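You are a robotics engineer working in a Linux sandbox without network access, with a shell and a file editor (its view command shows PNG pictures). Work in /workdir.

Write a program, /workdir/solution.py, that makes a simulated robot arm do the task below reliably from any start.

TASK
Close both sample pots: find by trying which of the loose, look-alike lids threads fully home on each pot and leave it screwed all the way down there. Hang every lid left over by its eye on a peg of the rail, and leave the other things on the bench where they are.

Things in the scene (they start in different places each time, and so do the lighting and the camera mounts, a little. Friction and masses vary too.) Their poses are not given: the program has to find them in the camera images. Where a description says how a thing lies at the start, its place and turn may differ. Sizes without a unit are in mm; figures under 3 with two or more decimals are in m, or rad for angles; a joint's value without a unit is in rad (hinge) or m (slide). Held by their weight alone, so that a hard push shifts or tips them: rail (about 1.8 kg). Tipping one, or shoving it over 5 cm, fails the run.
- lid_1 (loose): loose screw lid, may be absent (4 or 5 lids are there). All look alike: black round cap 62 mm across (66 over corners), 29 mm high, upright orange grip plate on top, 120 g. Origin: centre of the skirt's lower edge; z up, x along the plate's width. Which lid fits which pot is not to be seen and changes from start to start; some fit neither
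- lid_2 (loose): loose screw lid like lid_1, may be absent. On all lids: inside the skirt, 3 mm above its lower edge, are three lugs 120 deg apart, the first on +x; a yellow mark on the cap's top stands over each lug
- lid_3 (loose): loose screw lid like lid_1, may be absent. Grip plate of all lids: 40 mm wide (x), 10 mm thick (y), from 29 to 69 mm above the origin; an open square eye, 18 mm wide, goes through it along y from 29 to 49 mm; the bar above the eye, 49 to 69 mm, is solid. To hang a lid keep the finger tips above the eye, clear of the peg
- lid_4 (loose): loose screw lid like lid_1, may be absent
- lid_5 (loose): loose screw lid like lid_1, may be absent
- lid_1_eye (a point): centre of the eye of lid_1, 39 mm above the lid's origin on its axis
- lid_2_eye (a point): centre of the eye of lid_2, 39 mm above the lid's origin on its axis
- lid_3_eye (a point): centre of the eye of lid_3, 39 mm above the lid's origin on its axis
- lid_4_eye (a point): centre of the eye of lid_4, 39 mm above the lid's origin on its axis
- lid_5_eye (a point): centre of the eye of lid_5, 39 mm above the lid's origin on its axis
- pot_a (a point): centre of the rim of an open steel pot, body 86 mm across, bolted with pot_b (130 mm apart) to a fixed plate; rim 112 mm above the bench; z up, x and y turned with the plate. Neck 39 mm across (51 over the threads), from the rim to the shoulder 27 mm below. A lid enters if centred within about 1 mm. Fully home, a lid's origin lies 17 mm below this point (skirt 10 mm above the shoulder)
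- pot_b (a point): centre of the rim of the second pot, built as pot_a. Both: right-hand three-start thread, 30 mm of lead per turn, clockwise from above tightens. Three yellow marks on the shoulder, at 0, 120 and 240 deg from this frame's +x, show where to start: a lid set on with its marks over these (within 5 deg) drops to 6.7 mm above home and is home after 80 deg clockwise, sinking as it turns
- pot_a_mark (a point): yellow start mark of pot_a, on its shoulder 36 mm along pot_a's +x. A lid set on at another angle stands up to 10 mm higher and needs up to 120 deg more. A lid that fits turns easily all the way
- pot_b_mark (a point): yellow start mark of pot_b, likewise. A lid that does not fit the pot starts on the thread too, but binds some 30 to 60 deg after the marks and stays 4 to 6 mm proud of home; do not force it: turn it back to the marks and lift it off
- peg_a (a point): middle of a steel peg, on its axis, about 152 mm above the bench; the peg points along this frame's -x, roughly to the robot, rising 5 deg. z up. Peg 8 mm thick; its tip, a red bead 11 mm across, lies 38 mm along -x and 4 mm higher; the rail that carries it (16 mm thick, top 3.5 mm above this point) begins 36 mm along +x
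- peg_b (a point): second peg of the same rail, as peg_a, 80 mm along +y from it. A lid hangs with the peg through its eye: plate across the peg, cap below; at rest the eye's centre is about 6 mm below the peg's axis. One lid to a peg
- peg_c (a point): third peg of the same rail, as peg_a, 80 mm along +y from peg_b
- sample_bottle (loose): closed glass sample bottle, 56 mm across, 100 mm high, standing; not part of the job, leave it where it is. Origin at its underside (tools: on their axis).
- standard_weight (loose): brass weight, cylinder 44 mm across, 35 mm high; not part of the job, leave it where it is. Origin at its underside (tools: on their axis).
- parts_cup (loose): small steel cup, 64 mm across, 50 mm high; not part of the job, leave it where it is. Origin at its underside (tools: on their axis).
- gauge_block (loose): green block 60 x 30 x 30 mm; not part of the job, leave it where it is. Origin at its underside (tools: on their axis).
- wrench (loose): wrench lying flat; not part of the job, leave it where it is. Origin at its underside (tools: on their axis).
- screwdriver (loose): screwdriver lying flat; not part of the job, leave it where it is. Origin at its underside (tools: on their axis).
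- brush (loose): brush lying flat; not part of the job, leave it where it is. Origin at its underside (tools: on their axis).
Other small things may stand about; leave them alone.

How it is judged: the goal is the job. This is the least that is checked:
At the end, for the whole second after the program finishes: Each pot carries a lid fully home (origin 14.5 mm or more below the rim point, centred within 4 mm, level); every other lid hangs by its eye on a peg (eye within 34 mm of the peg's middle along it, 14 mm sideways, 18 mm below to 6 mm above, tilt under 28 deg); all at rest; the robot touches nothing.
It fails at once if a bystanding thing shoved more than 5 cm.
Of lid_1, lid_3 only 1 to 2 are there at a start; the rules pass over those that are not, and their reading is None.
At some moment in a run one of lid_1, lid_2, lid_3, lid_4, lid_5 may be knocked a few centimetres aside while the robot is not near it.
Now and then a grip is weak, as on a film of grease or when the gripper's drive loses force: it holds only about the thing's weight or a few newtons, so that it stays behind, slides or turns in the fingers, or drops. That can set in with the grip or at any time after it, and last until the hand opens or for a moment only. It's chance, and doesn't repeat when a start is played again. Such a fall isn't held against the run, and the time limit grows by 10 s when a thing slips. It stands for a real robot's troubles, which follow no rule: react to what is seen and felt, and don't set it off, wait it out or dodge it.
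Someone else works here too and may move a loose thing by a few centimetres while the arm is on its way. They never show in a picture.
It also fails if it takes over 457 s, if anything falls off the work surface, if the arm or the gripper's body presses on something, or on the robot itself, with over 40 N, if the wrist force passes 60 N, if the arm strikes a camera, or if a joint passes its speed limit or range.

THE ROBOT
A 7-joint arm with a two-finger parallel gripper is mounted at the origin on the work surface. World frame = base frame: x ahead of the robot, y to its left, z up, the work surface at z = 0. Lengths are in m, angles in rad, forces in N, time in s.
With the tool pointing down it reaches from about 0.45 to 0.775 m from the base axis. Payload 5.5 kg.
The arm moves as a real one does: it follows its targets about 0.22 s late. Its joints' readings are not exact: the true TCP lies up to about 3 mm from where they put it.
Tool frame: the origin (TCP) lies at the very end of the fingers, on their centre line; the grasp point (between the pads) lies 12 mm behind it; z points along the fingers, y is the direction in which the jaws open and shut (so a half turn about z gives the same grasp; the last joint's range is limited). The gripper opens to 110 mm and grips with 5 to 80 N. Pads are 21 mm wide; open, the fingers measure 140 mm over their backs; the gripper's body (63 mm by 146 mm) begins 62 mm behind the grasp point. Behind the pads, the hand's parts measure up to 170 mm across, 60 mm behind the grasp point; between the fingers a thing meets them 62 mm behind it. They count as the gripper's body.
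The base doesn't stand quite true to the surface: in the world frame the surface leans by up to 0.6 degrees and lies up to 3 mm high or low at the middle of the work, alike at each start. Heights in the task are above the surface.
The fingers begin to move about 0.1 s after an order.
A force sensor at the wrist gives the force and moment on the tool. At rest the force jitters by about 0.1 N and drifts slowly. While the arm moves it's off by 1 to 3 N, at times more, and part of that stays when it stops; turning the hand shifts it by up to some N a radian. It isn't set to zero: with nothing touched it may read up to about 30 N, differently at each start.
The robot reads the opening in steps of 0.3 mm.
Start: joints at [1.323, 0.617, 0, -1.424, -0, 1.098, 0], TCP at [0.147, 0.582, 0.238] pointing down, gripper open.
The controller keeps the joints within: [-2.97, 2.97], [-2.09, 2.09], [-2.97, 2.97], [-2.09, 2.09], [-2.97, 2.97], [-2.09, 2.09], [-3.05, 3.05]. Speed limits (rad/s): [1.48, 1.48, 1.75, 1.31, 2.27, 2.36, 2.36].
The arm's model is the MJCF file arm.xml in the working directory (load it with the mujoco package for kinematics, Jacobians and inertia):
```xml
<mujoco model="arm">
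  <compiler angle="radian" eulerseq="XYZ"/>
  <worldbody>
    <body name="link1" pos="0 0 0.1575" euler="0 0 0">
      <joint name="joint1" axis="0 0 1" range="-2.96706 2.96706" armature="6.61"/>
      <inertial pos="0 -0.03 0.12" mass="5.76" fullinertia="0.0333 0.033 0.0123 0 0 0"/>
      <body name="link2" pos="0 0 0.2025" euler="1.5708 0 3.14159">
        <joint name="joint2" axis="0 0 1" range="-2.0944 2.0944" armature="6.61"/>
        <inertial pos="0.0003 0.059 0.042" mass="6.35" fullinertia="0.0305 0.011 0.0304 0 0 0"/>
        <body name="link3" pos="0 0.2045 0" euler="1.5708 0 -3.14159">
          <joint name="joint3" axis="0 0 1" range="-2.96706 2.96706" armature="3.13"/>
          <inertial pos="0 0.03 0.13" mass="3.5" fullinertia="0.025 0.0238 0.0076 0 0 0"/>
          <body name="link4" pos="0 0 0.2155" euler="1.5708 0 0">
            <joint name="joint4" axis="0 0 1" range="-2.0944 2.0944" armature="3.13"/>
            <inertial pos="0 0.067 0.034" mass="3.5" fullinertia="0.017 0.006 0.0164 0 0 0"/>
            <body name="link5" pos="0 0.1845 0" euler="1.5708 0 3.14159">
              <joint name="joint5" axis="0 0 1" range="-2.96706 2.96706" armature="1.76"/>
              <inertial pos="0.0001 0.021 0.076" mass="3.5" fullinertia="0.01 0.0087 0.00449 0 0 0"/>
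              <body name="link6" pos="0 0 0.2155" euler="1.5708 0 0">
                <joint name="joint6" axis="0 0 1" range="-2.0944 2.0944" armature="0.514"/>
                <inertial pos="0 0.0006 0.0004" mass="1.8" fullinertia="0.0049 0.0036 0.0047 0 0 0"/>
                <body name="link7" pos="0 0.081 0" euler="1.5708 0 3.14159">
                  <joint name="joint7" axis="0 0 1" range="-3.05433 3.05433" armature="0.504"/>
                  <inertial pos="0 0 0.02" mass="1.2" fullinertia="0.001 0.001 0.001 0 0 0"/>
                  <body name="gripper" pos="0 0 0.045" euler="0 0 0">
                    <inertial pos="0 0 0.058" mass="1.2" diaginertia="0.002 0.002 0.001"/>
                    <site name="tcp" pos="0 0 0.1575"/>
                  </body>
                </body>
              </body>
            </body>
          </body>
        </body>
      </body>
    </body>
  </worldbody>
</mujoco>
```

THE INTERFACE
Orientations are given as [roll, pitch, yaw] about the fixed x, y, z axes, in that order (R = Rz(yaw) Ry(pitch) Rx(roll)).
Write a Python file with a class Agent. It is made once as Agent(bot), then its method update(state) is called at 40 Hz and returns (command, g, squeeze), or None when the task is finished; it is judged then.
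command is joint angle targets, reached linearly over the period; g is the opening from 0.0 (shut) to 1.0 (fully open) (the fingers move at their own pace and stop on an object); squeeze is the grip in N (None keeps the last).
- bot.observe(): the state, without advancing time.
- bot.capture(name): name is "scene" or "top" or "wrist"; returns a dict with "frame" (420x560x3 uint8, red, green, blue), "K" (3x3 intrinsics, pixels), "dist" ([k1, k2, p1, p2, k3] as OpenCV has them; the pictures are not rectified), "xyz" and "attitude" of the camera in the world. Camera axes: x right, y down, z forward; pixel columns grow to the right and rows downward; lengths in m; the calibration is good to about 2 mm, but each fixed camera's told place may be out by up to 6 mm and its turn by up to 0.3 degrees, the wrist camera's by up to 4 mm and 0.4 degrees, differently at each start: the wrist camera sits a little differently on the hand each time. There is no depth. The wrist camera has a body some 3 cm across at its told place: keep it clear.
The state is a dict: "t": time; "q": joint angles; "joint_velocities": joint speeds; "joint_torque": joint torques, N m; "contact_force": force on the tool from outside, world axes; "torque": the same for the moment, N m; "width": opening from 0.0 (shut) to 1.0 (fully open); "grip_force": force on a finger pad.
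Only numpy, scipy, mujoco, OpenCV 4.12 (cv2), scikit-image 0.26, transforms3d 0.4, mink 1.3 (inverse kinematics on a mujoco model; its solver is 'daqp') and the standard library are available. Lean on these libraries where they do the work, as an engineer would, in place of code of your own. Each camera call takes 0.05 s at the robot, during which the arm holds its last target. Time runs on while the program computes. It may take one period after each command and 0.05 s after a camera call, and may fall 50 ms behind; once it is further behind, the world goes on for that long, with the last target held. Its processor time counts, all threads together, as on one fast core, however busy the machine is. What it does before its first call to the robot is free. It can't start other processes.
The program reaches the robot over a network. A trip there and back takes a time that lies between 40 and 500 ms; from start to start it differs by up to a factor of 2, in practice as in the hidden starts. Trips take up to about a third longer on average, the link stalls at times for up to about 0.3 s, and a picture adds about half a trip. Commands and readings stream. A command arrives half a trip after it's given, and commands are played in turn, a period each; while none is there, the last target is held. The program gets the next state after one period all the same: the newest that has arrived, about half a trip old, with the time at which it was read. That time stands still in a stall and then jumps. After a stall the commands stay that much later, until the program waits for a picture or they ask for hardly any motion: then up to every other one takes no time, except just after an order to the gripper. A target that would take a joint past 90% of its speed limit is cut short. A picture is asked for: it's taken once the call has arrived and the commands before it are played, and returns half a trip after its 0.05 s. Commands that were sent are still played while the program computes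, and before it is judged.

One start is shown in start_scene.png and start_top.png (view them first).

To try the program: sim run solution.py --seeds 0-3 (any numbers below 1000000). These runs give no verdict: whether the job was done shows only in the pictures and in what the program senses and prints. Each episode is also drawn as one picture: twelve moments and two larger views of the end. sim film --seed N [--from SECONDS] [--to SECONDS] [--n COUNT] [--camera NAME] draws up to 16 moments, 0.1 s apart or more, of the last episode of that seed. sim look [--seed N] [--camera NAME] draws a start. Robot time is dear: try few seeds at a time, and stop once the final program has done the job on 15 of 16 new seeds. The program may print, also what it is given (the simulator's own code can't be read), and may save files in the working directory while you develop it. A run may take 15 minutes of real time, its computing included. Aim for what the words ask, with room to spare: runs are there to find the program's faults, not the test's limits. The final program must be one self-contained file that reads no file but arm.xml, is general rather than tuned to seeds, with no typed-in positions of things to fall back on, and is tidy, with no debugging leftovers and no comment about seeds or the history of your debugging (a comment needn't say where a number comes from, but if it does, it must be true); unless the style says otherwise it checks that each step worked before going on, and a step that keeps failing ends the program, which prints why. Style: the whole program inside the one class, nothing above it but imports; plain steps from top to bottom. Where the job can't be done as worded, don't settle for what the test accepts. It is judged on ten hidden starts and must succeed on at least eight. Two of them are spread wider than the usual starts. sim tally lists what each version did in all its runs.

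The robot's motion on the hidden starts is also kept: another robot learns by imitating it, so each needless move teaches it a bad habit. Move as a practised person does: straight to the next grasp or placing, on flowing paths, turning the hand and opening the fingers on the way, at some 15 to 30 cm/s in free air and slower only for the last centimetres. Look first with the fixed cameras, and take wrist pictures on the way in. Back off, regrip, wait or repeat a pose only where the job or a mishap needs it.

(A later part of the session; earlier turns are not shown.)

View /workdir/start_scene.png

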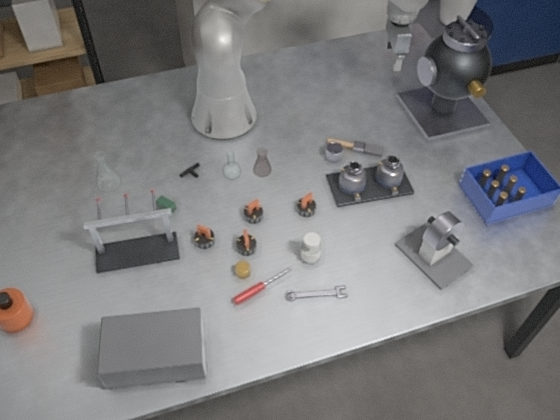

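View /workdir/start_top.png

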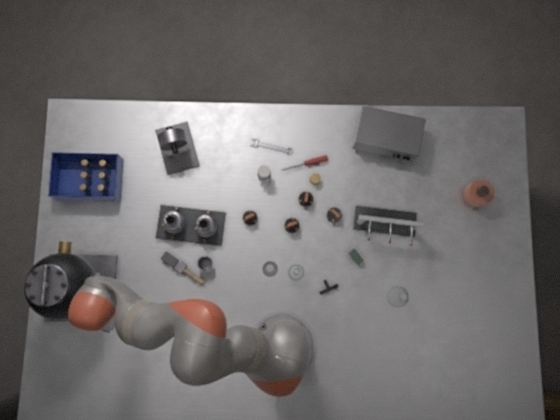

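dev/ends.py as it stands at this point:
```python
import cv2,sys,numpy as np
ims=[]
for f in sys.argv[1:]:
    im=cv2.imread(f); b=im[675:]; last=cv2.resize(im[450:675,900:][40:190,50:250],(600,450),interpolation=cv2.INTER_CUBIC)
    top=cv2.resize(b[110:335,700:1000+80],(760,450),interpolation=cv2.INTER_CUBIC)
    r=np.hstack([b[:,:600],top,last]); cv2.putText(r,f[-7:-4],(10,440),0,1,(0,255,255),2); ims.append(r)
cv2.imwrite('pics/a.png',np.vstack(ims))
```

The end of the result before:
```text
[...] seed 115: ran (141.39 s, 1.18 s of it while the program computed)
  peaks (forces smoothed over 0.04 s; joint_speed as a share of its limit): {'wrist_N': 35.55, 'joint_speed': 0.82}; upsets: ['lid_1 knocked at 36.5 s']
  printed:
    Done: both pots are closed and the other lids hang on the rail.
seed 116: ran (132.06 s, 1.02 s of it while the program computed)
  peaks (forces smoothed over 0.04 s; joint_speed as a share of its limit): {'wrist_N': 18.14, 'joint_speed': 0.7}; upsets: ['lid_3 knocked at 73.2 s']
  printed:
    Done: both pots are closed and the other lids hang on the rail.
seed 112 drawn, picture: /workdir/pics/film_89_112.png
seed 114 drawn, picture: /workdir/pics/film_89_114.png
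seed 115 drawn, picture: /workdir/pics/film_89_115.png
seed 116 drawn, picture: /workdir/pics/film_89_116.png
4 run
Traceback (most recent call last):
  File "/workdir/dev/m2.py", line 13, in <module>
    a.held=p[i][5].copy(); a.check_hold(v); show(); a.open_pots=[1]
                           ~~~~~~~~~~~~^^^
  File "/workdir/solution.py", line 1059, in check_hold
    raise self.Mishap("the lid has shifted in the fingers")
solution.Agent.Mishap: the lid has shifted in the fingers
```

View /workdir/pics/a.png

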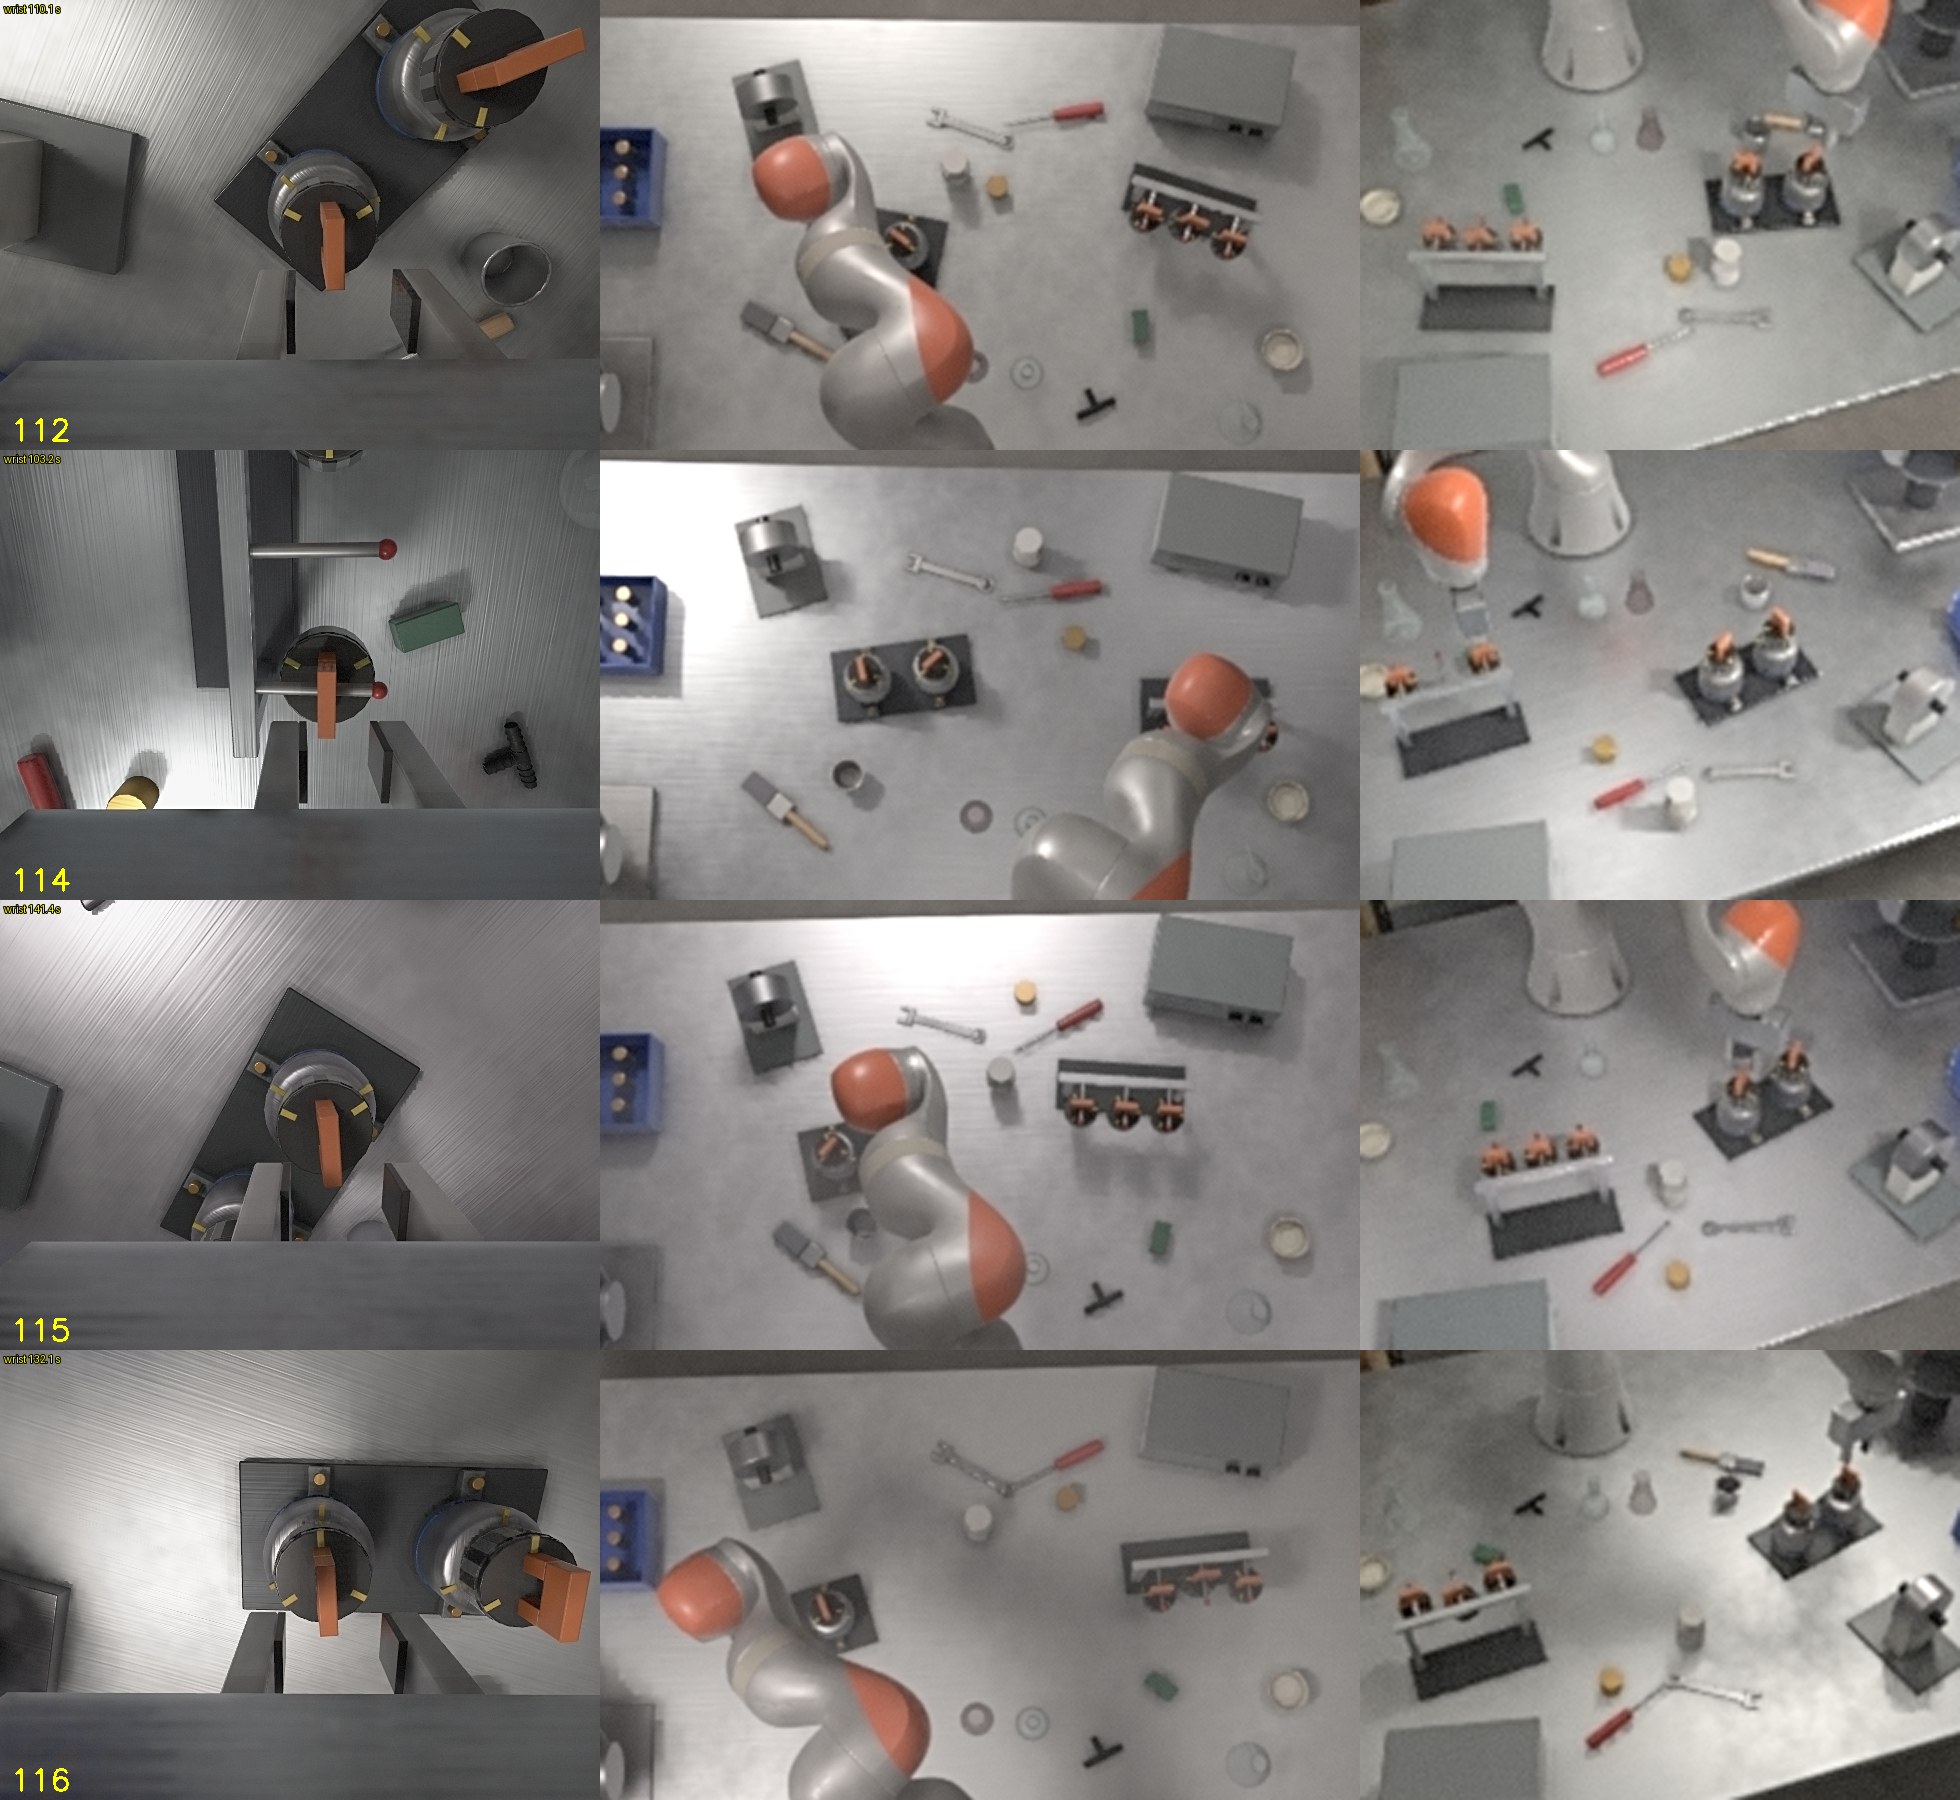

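```bash
cd /workdir; sim run solution.py --seeds 117-120 | tee dev/o.txt; python dev/ends.py $(grep -o '/workdir/pics/film[^ ]*' dev/o.txt)
```

View /workdir/pics/a.png

```text
seed 117: ran (135.32 s, 1.01 s of it while the program computed)
  peaks (forces smoothed over 0.04 s; joint_speed as a share of its limit): {'wrist_N': 29.81, 'joint_speed': 0.65}; upsets: ['lid_1 was moved 29 mm at 5.1 s', 'lid_1 knocked at 53.1 s']
  printed:
    Done: both pots are closed and the other lids hang on the rail.
seed 118: ran (137.69 s, 0.97 s of it while the program computed)
  peaks (forces smoothed over 0.04 s; joint_speed as a share of its limit): {'wrist_N': 28.95, 'joint_speed': 0.78}; upsets: ['lid_1 was moved 15 mm at 13.3 s', 'lid_2 knocked at 25.1 s']
  printed:
    Done: both pots are closed and the other lids hang on the rail.
seed 119: ran (133.74 s, 1.08 s of it while the program computed)
  peaks (forces smoothed over 0.04 s; joint_speed as a share of its limit): {'wrist_N': 30.08, 'joint_speed': 0.72}; upsets: ['lid_1 was moved 27 mm at 32.2 s', 'lid_4 knocked at 67.6 s']
  printed:
    Done: both pots are closed and the other lids hang on the rail.
seed 120: ran (76.41 s, 0.97 s of it while the program computed)
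  peaks (forces smoothed over 0.04 s; joint_speed as a share of its limit): {'wrist_N': 32.78, 'joint_speed': 0.71}
  printed:
    Done: both pots are closed and the other lids hang on the rail.
seed 117 drawn, picture: /workdir/pics/film_93_117.png
seed 118 drawn, picture: /workdir/pics/film_93_118.png
seed 119 drawn, picture: /workdir/pics/film_93_119.png
seed 120 drawn, picture: /workdir/pics/film_93_120.png
4 run
```

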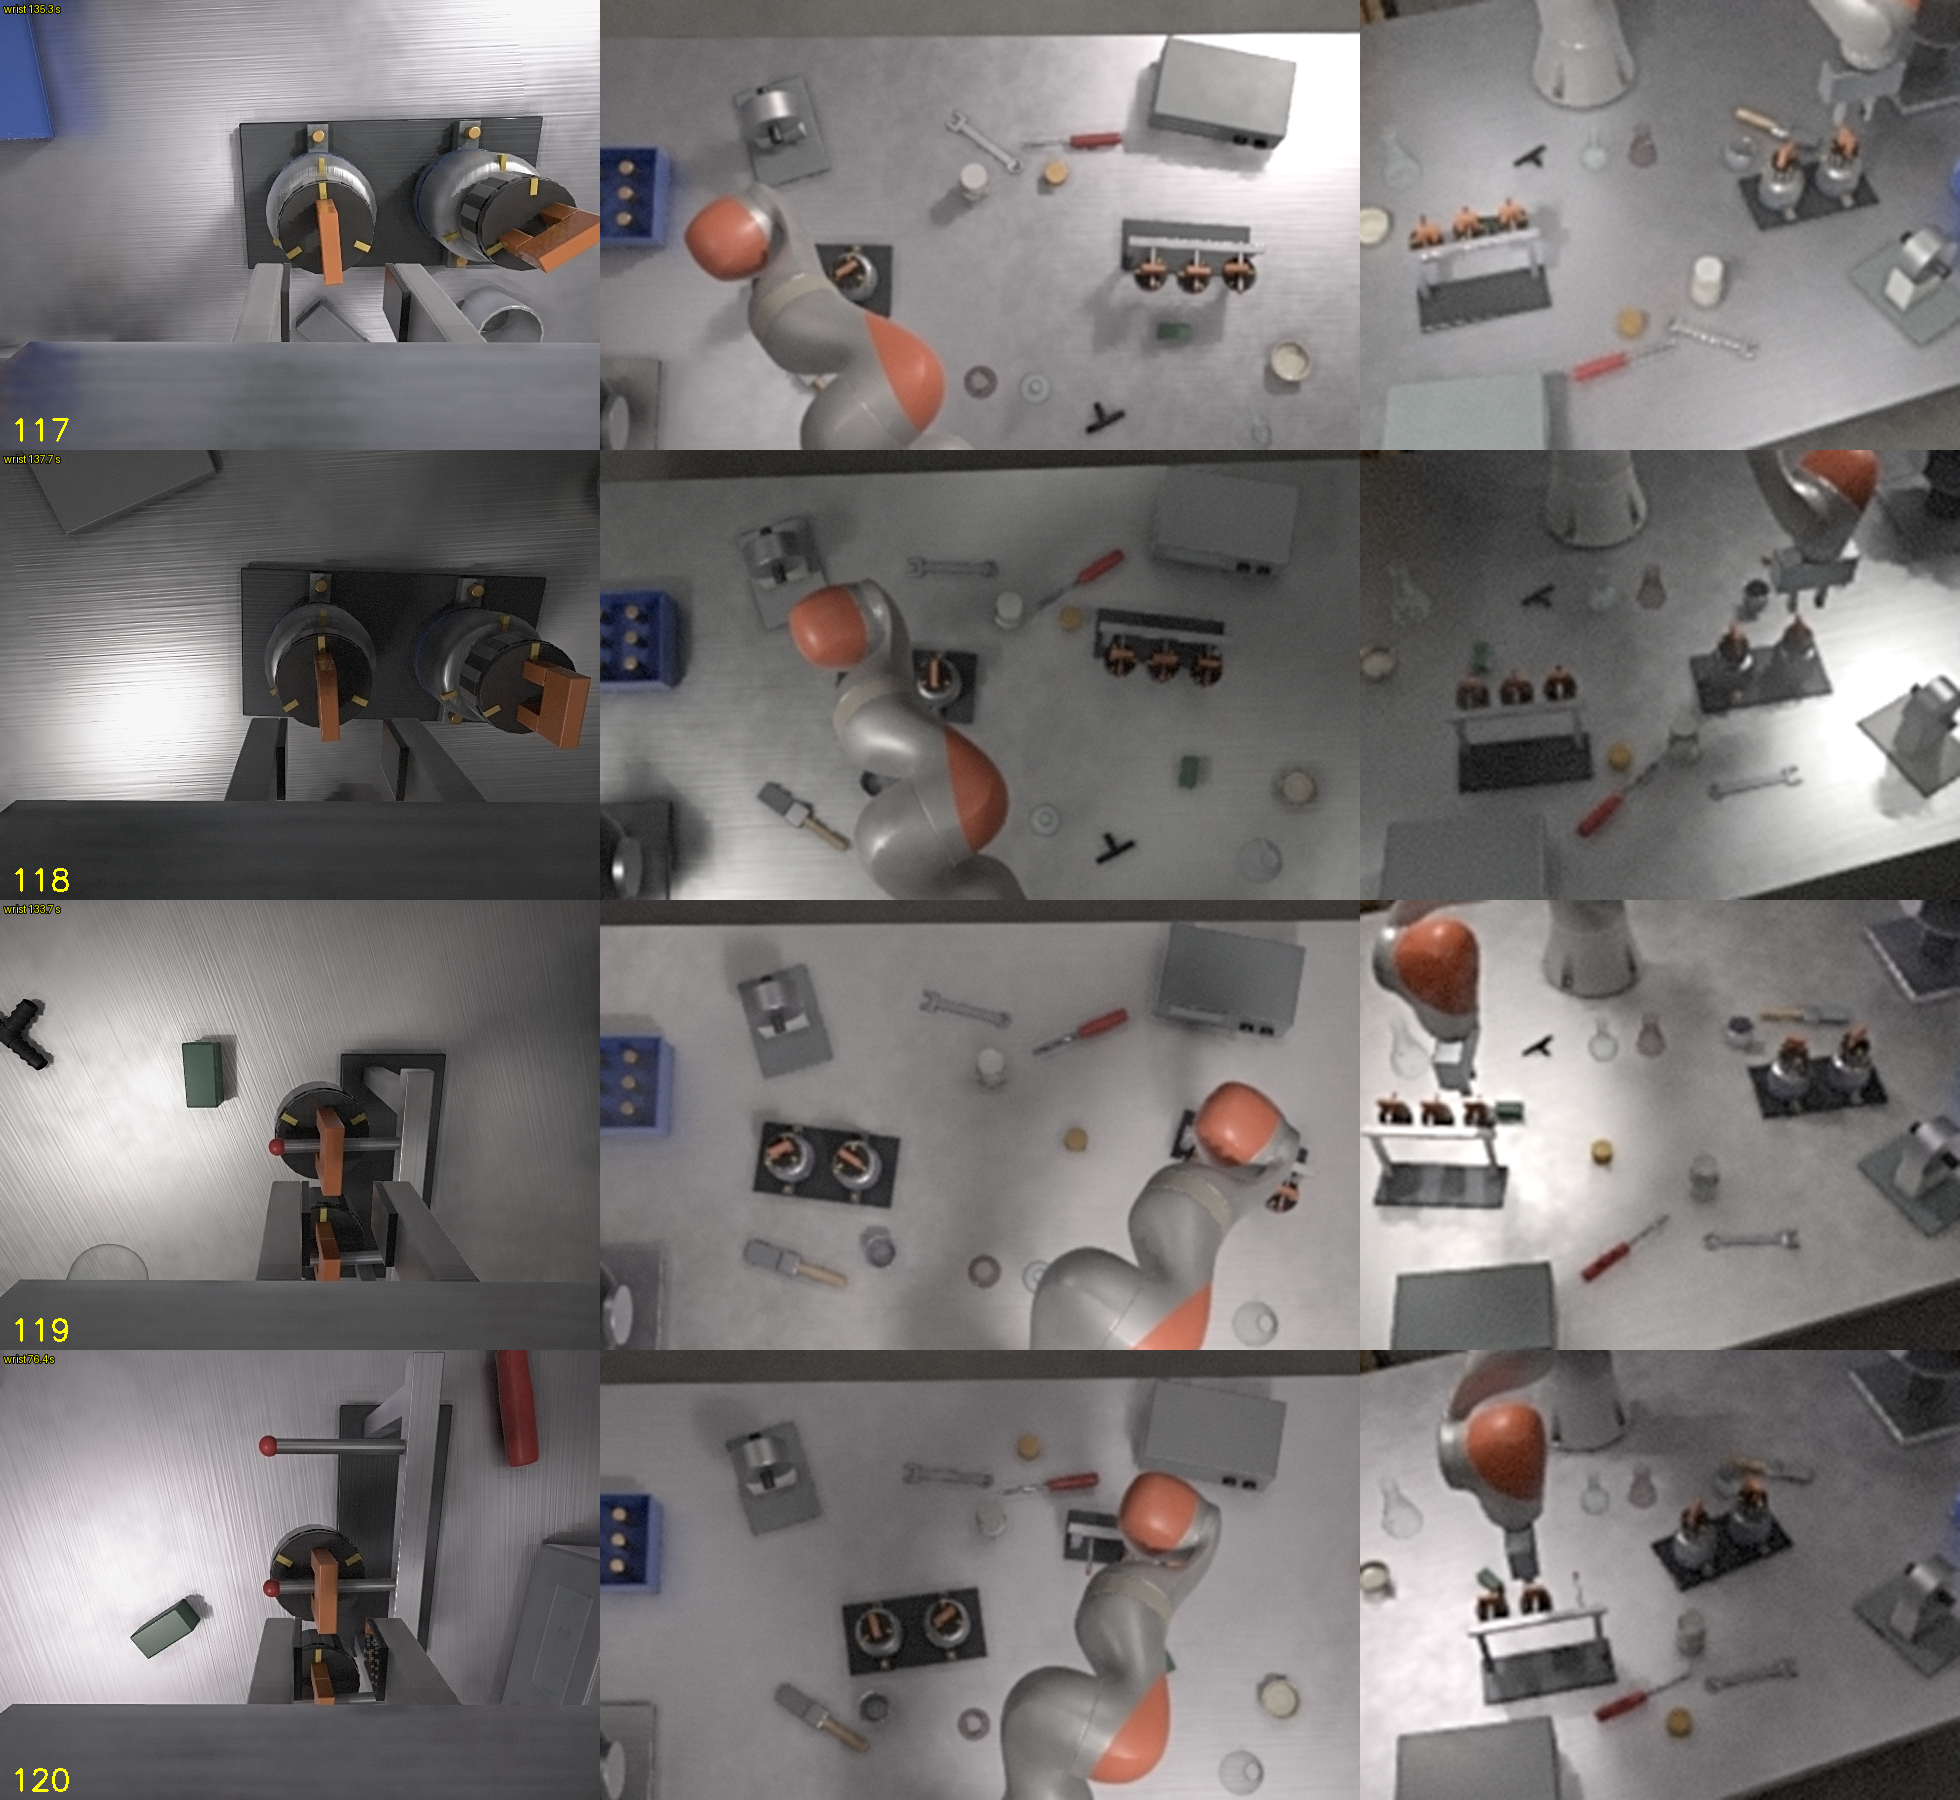

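```bash
cd /workdir; sim run solution.py --seeds 121-124 | tee dev/o.txt; python dev/ends.py $(grep -o '/workdir/pics/film[^ ]*' dev/o.txt)
```

View /workdir/pics/a.png

```text
seed 121: ran (135.37 s, 0.98 s of it while the program computed)
  peaks (forces smoothed over 0.04 s; joint_speed as a share of its limit): {'wrist_N': 28.64, 'joint_speed': 0.81}; upsets: ['lid_1 was moved 15 mm at 7.6 s', 'lid_3 knocked at 75.0 s']
  printed:
    9 s: the lid slipped out of the fingers
    Done: both pots are closed and the other lids hang on the rail.
seed 122: ran (96.8 s, 0.89 s of it while the program computed)
  peaks (forces smoothed over 0.04 s; joint_speed as a share of its limit): {'wrist_N': 21.35, 'joint_speed': 0.66}; upsets: ['lid_2 was moved 25 mm at 39.7 s', 'lid_5 knocked at 40.3 s']
  printed:
    Done: both pots are closed and the other lids hang on the rail.
seed 123: ran (129.17 s, 1.16 s of it while the program computed)
  peaks (forces smoothed over 0.04 s; joint_speed as a share of its limit): {'wrist_N': 17.12, 'joint_speed': 0.8}; upsets: ['lid_1 was moved 18 mm at 3.5 s', 'lid_4 knocked at 59.3 s']
  printed:
    Done: both pots are closed and the other lids hang on the rail.
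seed 124: ran (124.58 s, 0.97 s of it while the program computed)
  peaks (forces smoothed over 0.04 s; joint_speed as a share of its limit): {'wrist_N': 20.95, 'joint_speed': 0.73}; upsets: ['lid_5 knocked at 27.4 s']
  printed:
    44 s: the lid slid in the fingers as it was set on
    Done: both pots are closed and the other lids hang on the rail.
seed 121 drawn, picture: /workdir/pics/film_97_121.png
seed 122 drawn, picture: /workdir/pics/film_97_122.png
seed 123 drawn, picture: /workdir/pics/film_97_123.png
seed 124 drawn, picture: /workdir/pics/film_97_124.png
4 run
```

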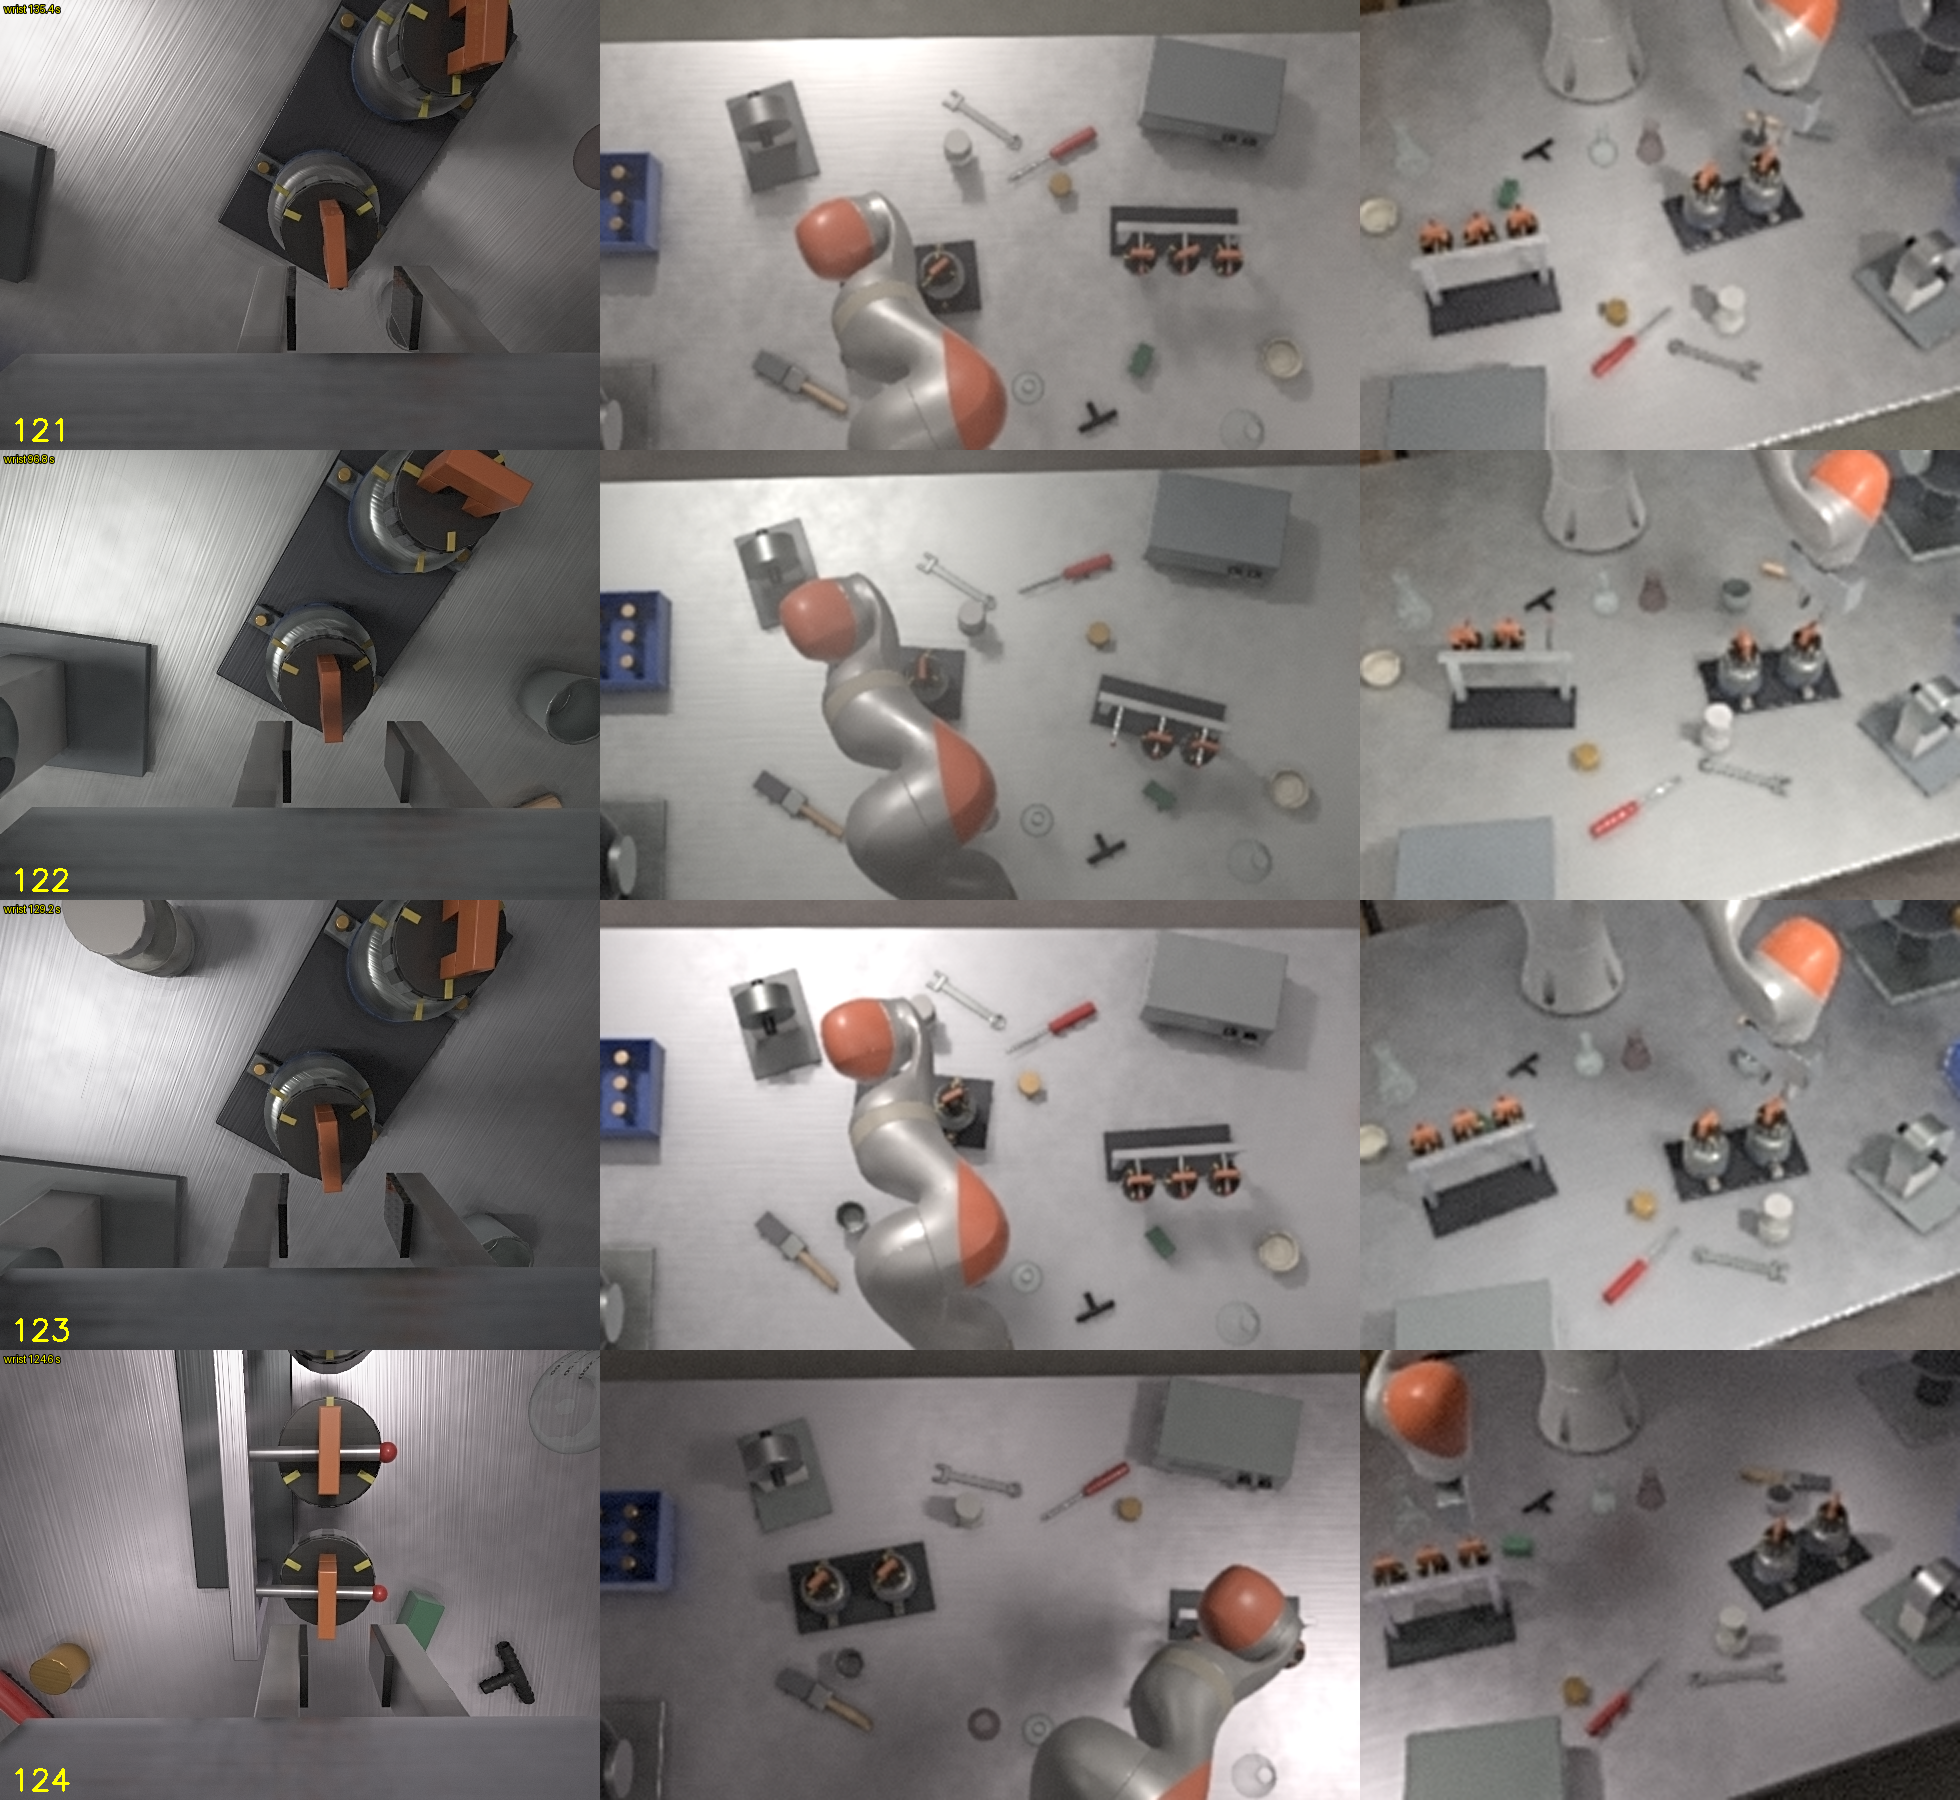

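```bash
cd /workdir; sim run solution.py --seeds 125-128 | tee dev/o.txt; python dev/ends.py $(grep -o '/workdir/pics/film[^ ]*' dev/o.txt)
```

View /workdir/pics/a.png

```text
seed 125: ran (79.43 s, 1.02 s of it while the program computed)
  peaks (forces smoothed over 0.04 s; joint_speed as a share of its limit): {'wrist_N': 25.0, 'joint_speed': 0.73}; upsets: ['lid_1 was moved 32 mm at 6.1 s']
  printed:
    Done: both pots are closed and the other lids hang on the rail.
seed 126: ran (105.91 s, 0.97 s of it while the program computed)
  peaks (forces smoothed over 0.04 s; joint_speed as a share of its limit): {'wrist_N': 24.03, 'joint_speed': 0.72}; upsets: ['lid_1 was moved 18 mm at 8.0 s', 'lid_1 knocked at 25.3 s']
  printed:
    94 s: the lid slipped out of the fingers
    Done: both pots are closed and the other lids hang on the rail.
seed 127: ran (73.04 s, 0.97 s of it while the program computed)
  peaks (forces smoothed over 0.04 s; joint_speed as a share of its limit): {'wrist_N': 18.31, 'joint_speed': 0.82}; upsets: ['lid_5 knocked at 34.7 s']
  printed:
    Done: both pots are closed and the other lids hang on the rail.
seed 128: ran (98.62 s, 1.03 s of it while the program computed)
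  peaks (forces smoothed over 0.04 s; joint_speed as a share of its limit): {'wrist_N': 29.35, 'joint_speed': 0.64}
  printed:
    Done: both pots are closed and the other lids hang on the rail.
seed 125 drawn, picture: /workdir/pics/film_101_125.png
seed 126 drawn, picture: /workdir/pics/film_101_126.png
seed 127 drawn, picture: /workdir/pics/film_101_127.png
seed 128 drawn, picture: /workdir/pics/film_101_128.png
4 run
```

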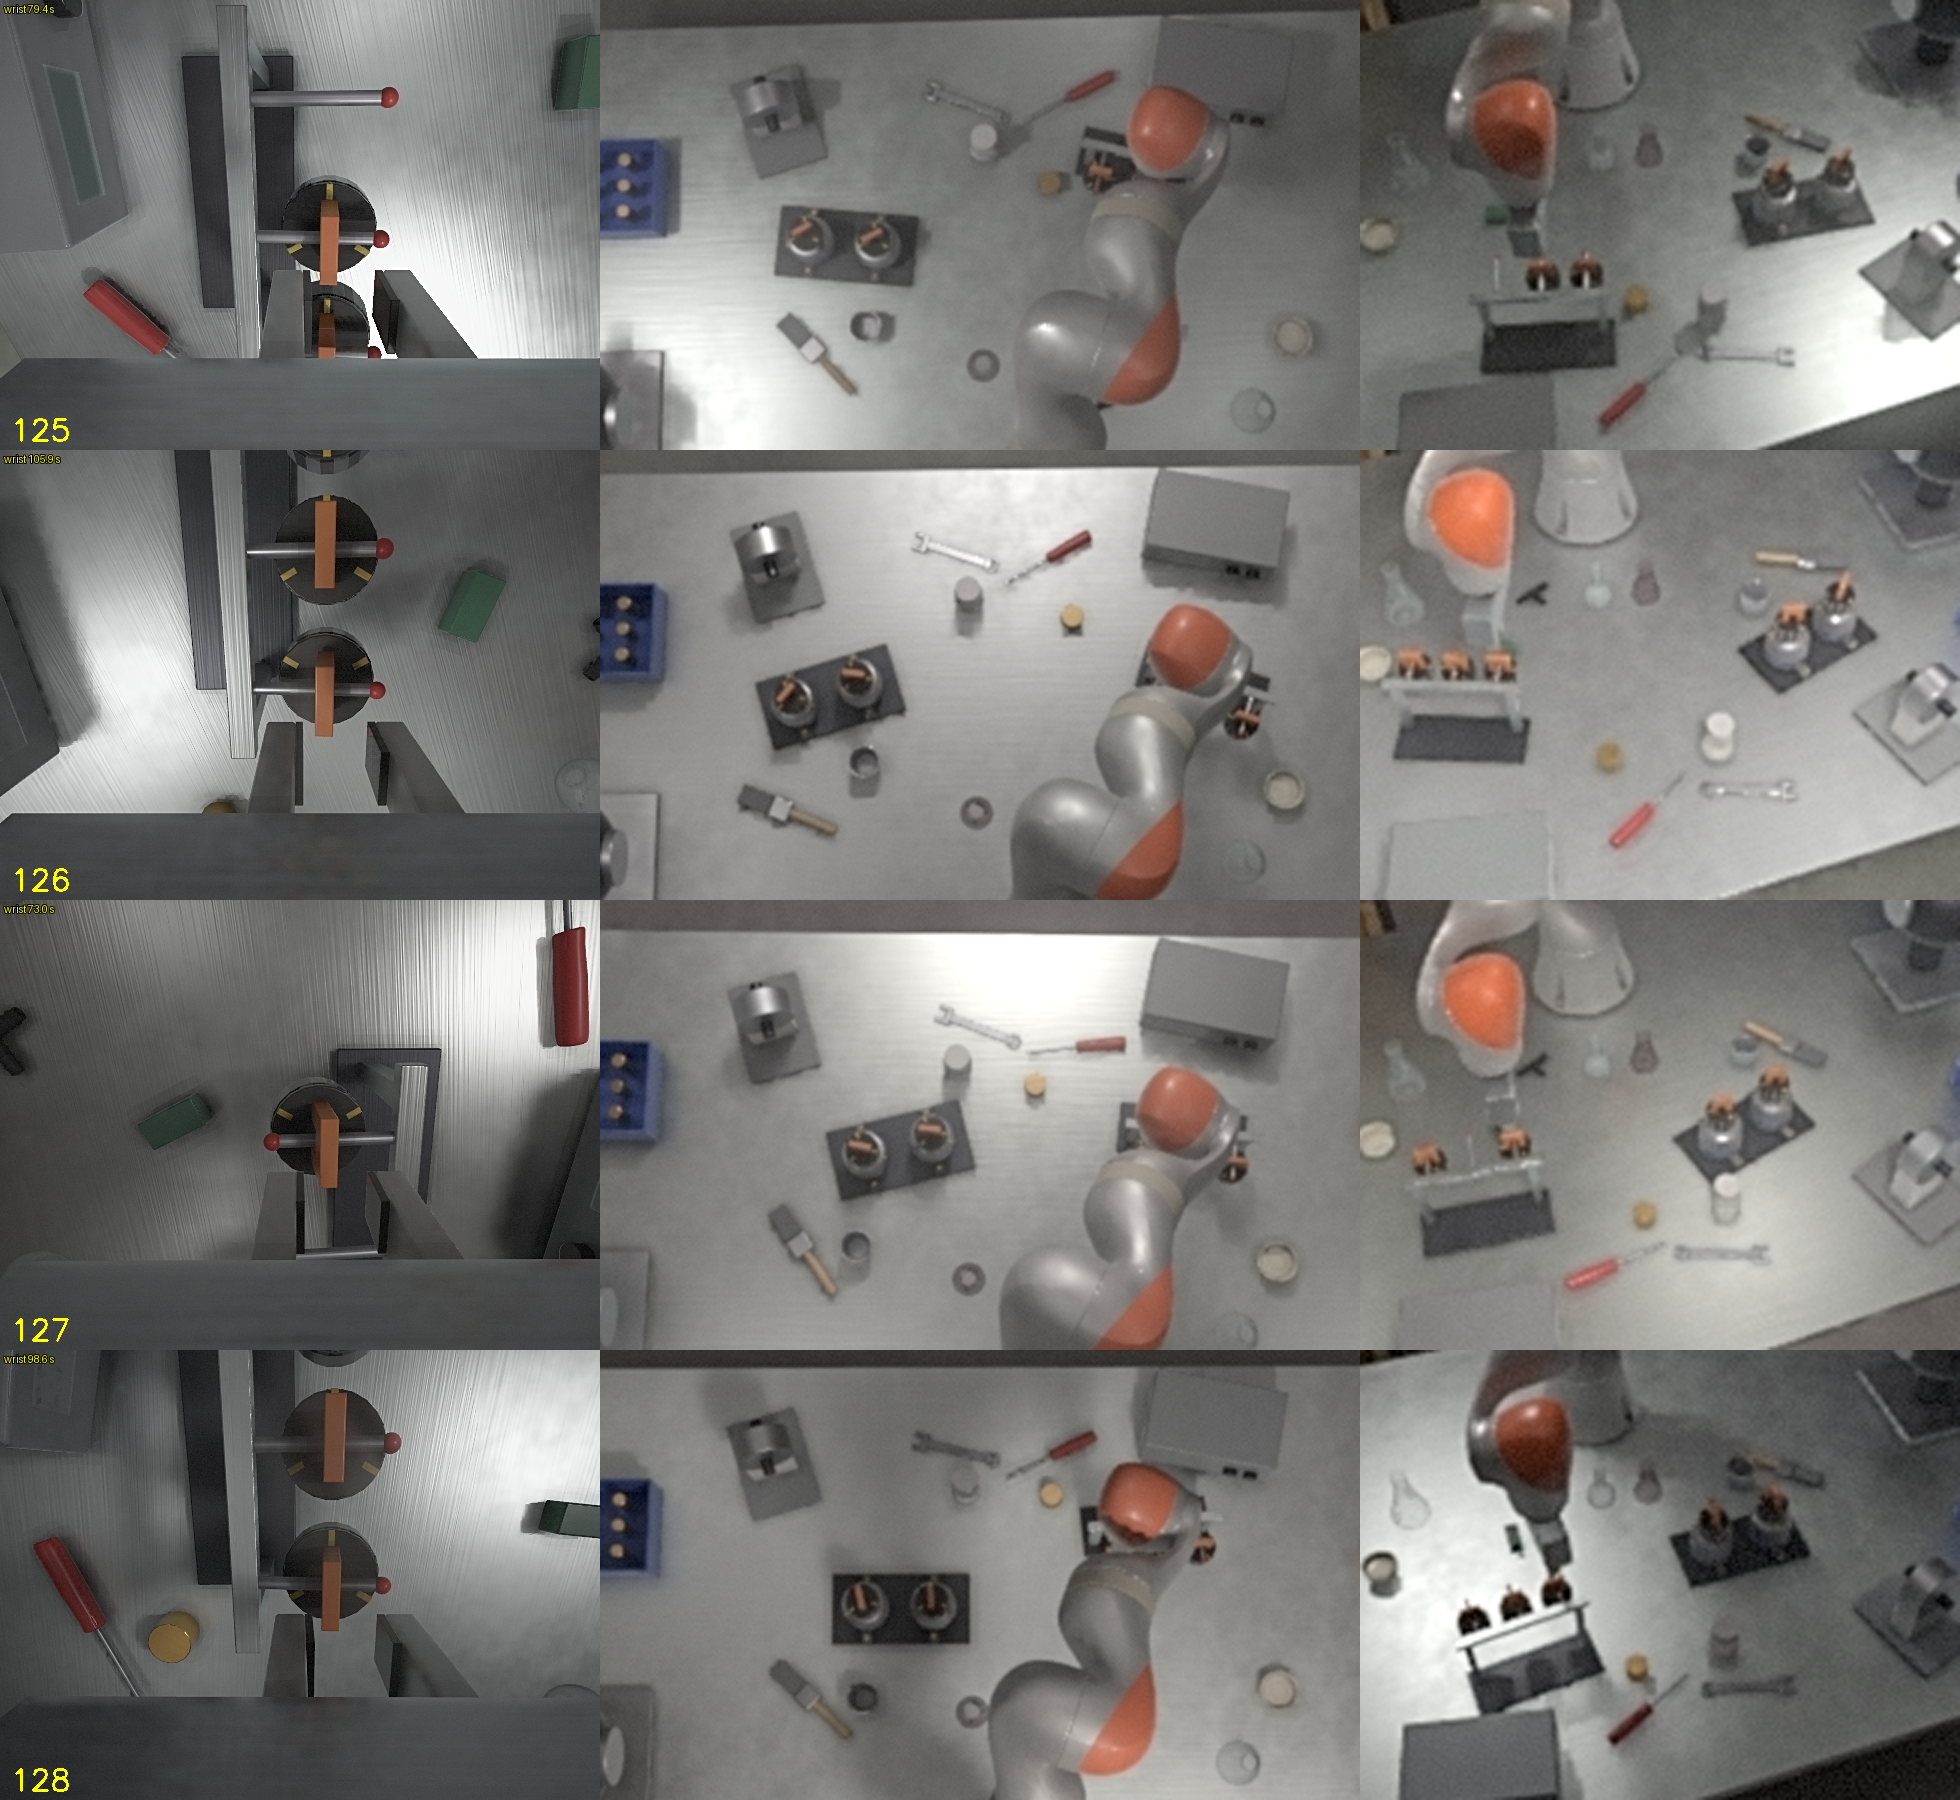

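```bash
cd /workdir; cmp solution.py dev/v_final3.py && echo same; grep -n -i 'seed\|debug\|print(\|open(' solution.py; wc -l solution.py; sim tally
```

```text
same
77:            print("Stopped:", why)
95:                print(f"{self.state['t']:.0f} s: {what}")
102:        print("Done: both pots are closed and the other lids hang on the rail.")
1184 solution.py
versions 1-10: 43 runs
version 11, dev/_run.py: 4 runs, on seeds 6,10-12; peak wrist force 66 N, highest fall 3 mm
version 12, dev/_run.py: 4 runs, on seeds 6,13-15; peak wrist force 30 N, highest fall 1 mm
version 13, dev/_run.py: 4 runs, on seeds 15-18; peak wrist force 32 N, highest fall 1 mm
version 14, dev/_run.py: 4 runs, on seeds 19-22; peak wrist force 61 N, highest fall 104 mm
version 15, dev/_run.py: 4 runs, on seeds 19-22; peak wrist force 35 N, highest fall 78 mm
version 16, dev/_run.py: 4 runs, on seeds 22-25; peak wrist force 85 N, highest fall 53 mm
version 17, solution.py: 8 runs, on seeds 100-107; peak wrist force 32 N, highest fall 3 mm
version 18, dev/_run.py: 1 runs, on seeds 105; peak wrist force 2 N, highest fall 0 mm
version 19, solution.py: 4 runs, on seeds 105,108-110; peak wrist force 32 N, highest fall 1 mm
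version 20, solution.py: 4 runs, on seeds 105,111-113; peak wrist force 34 N, highest fall 1 mm
version 21, dev/_run.py: 1 runs, on seeds 112; peak wrist force 27 N, highest fall 24 mm
version 22, solution.py as it stands: 16 runs, on seeds 112,114-128; peak wrist force 36 N, highest fall 1 mm
```

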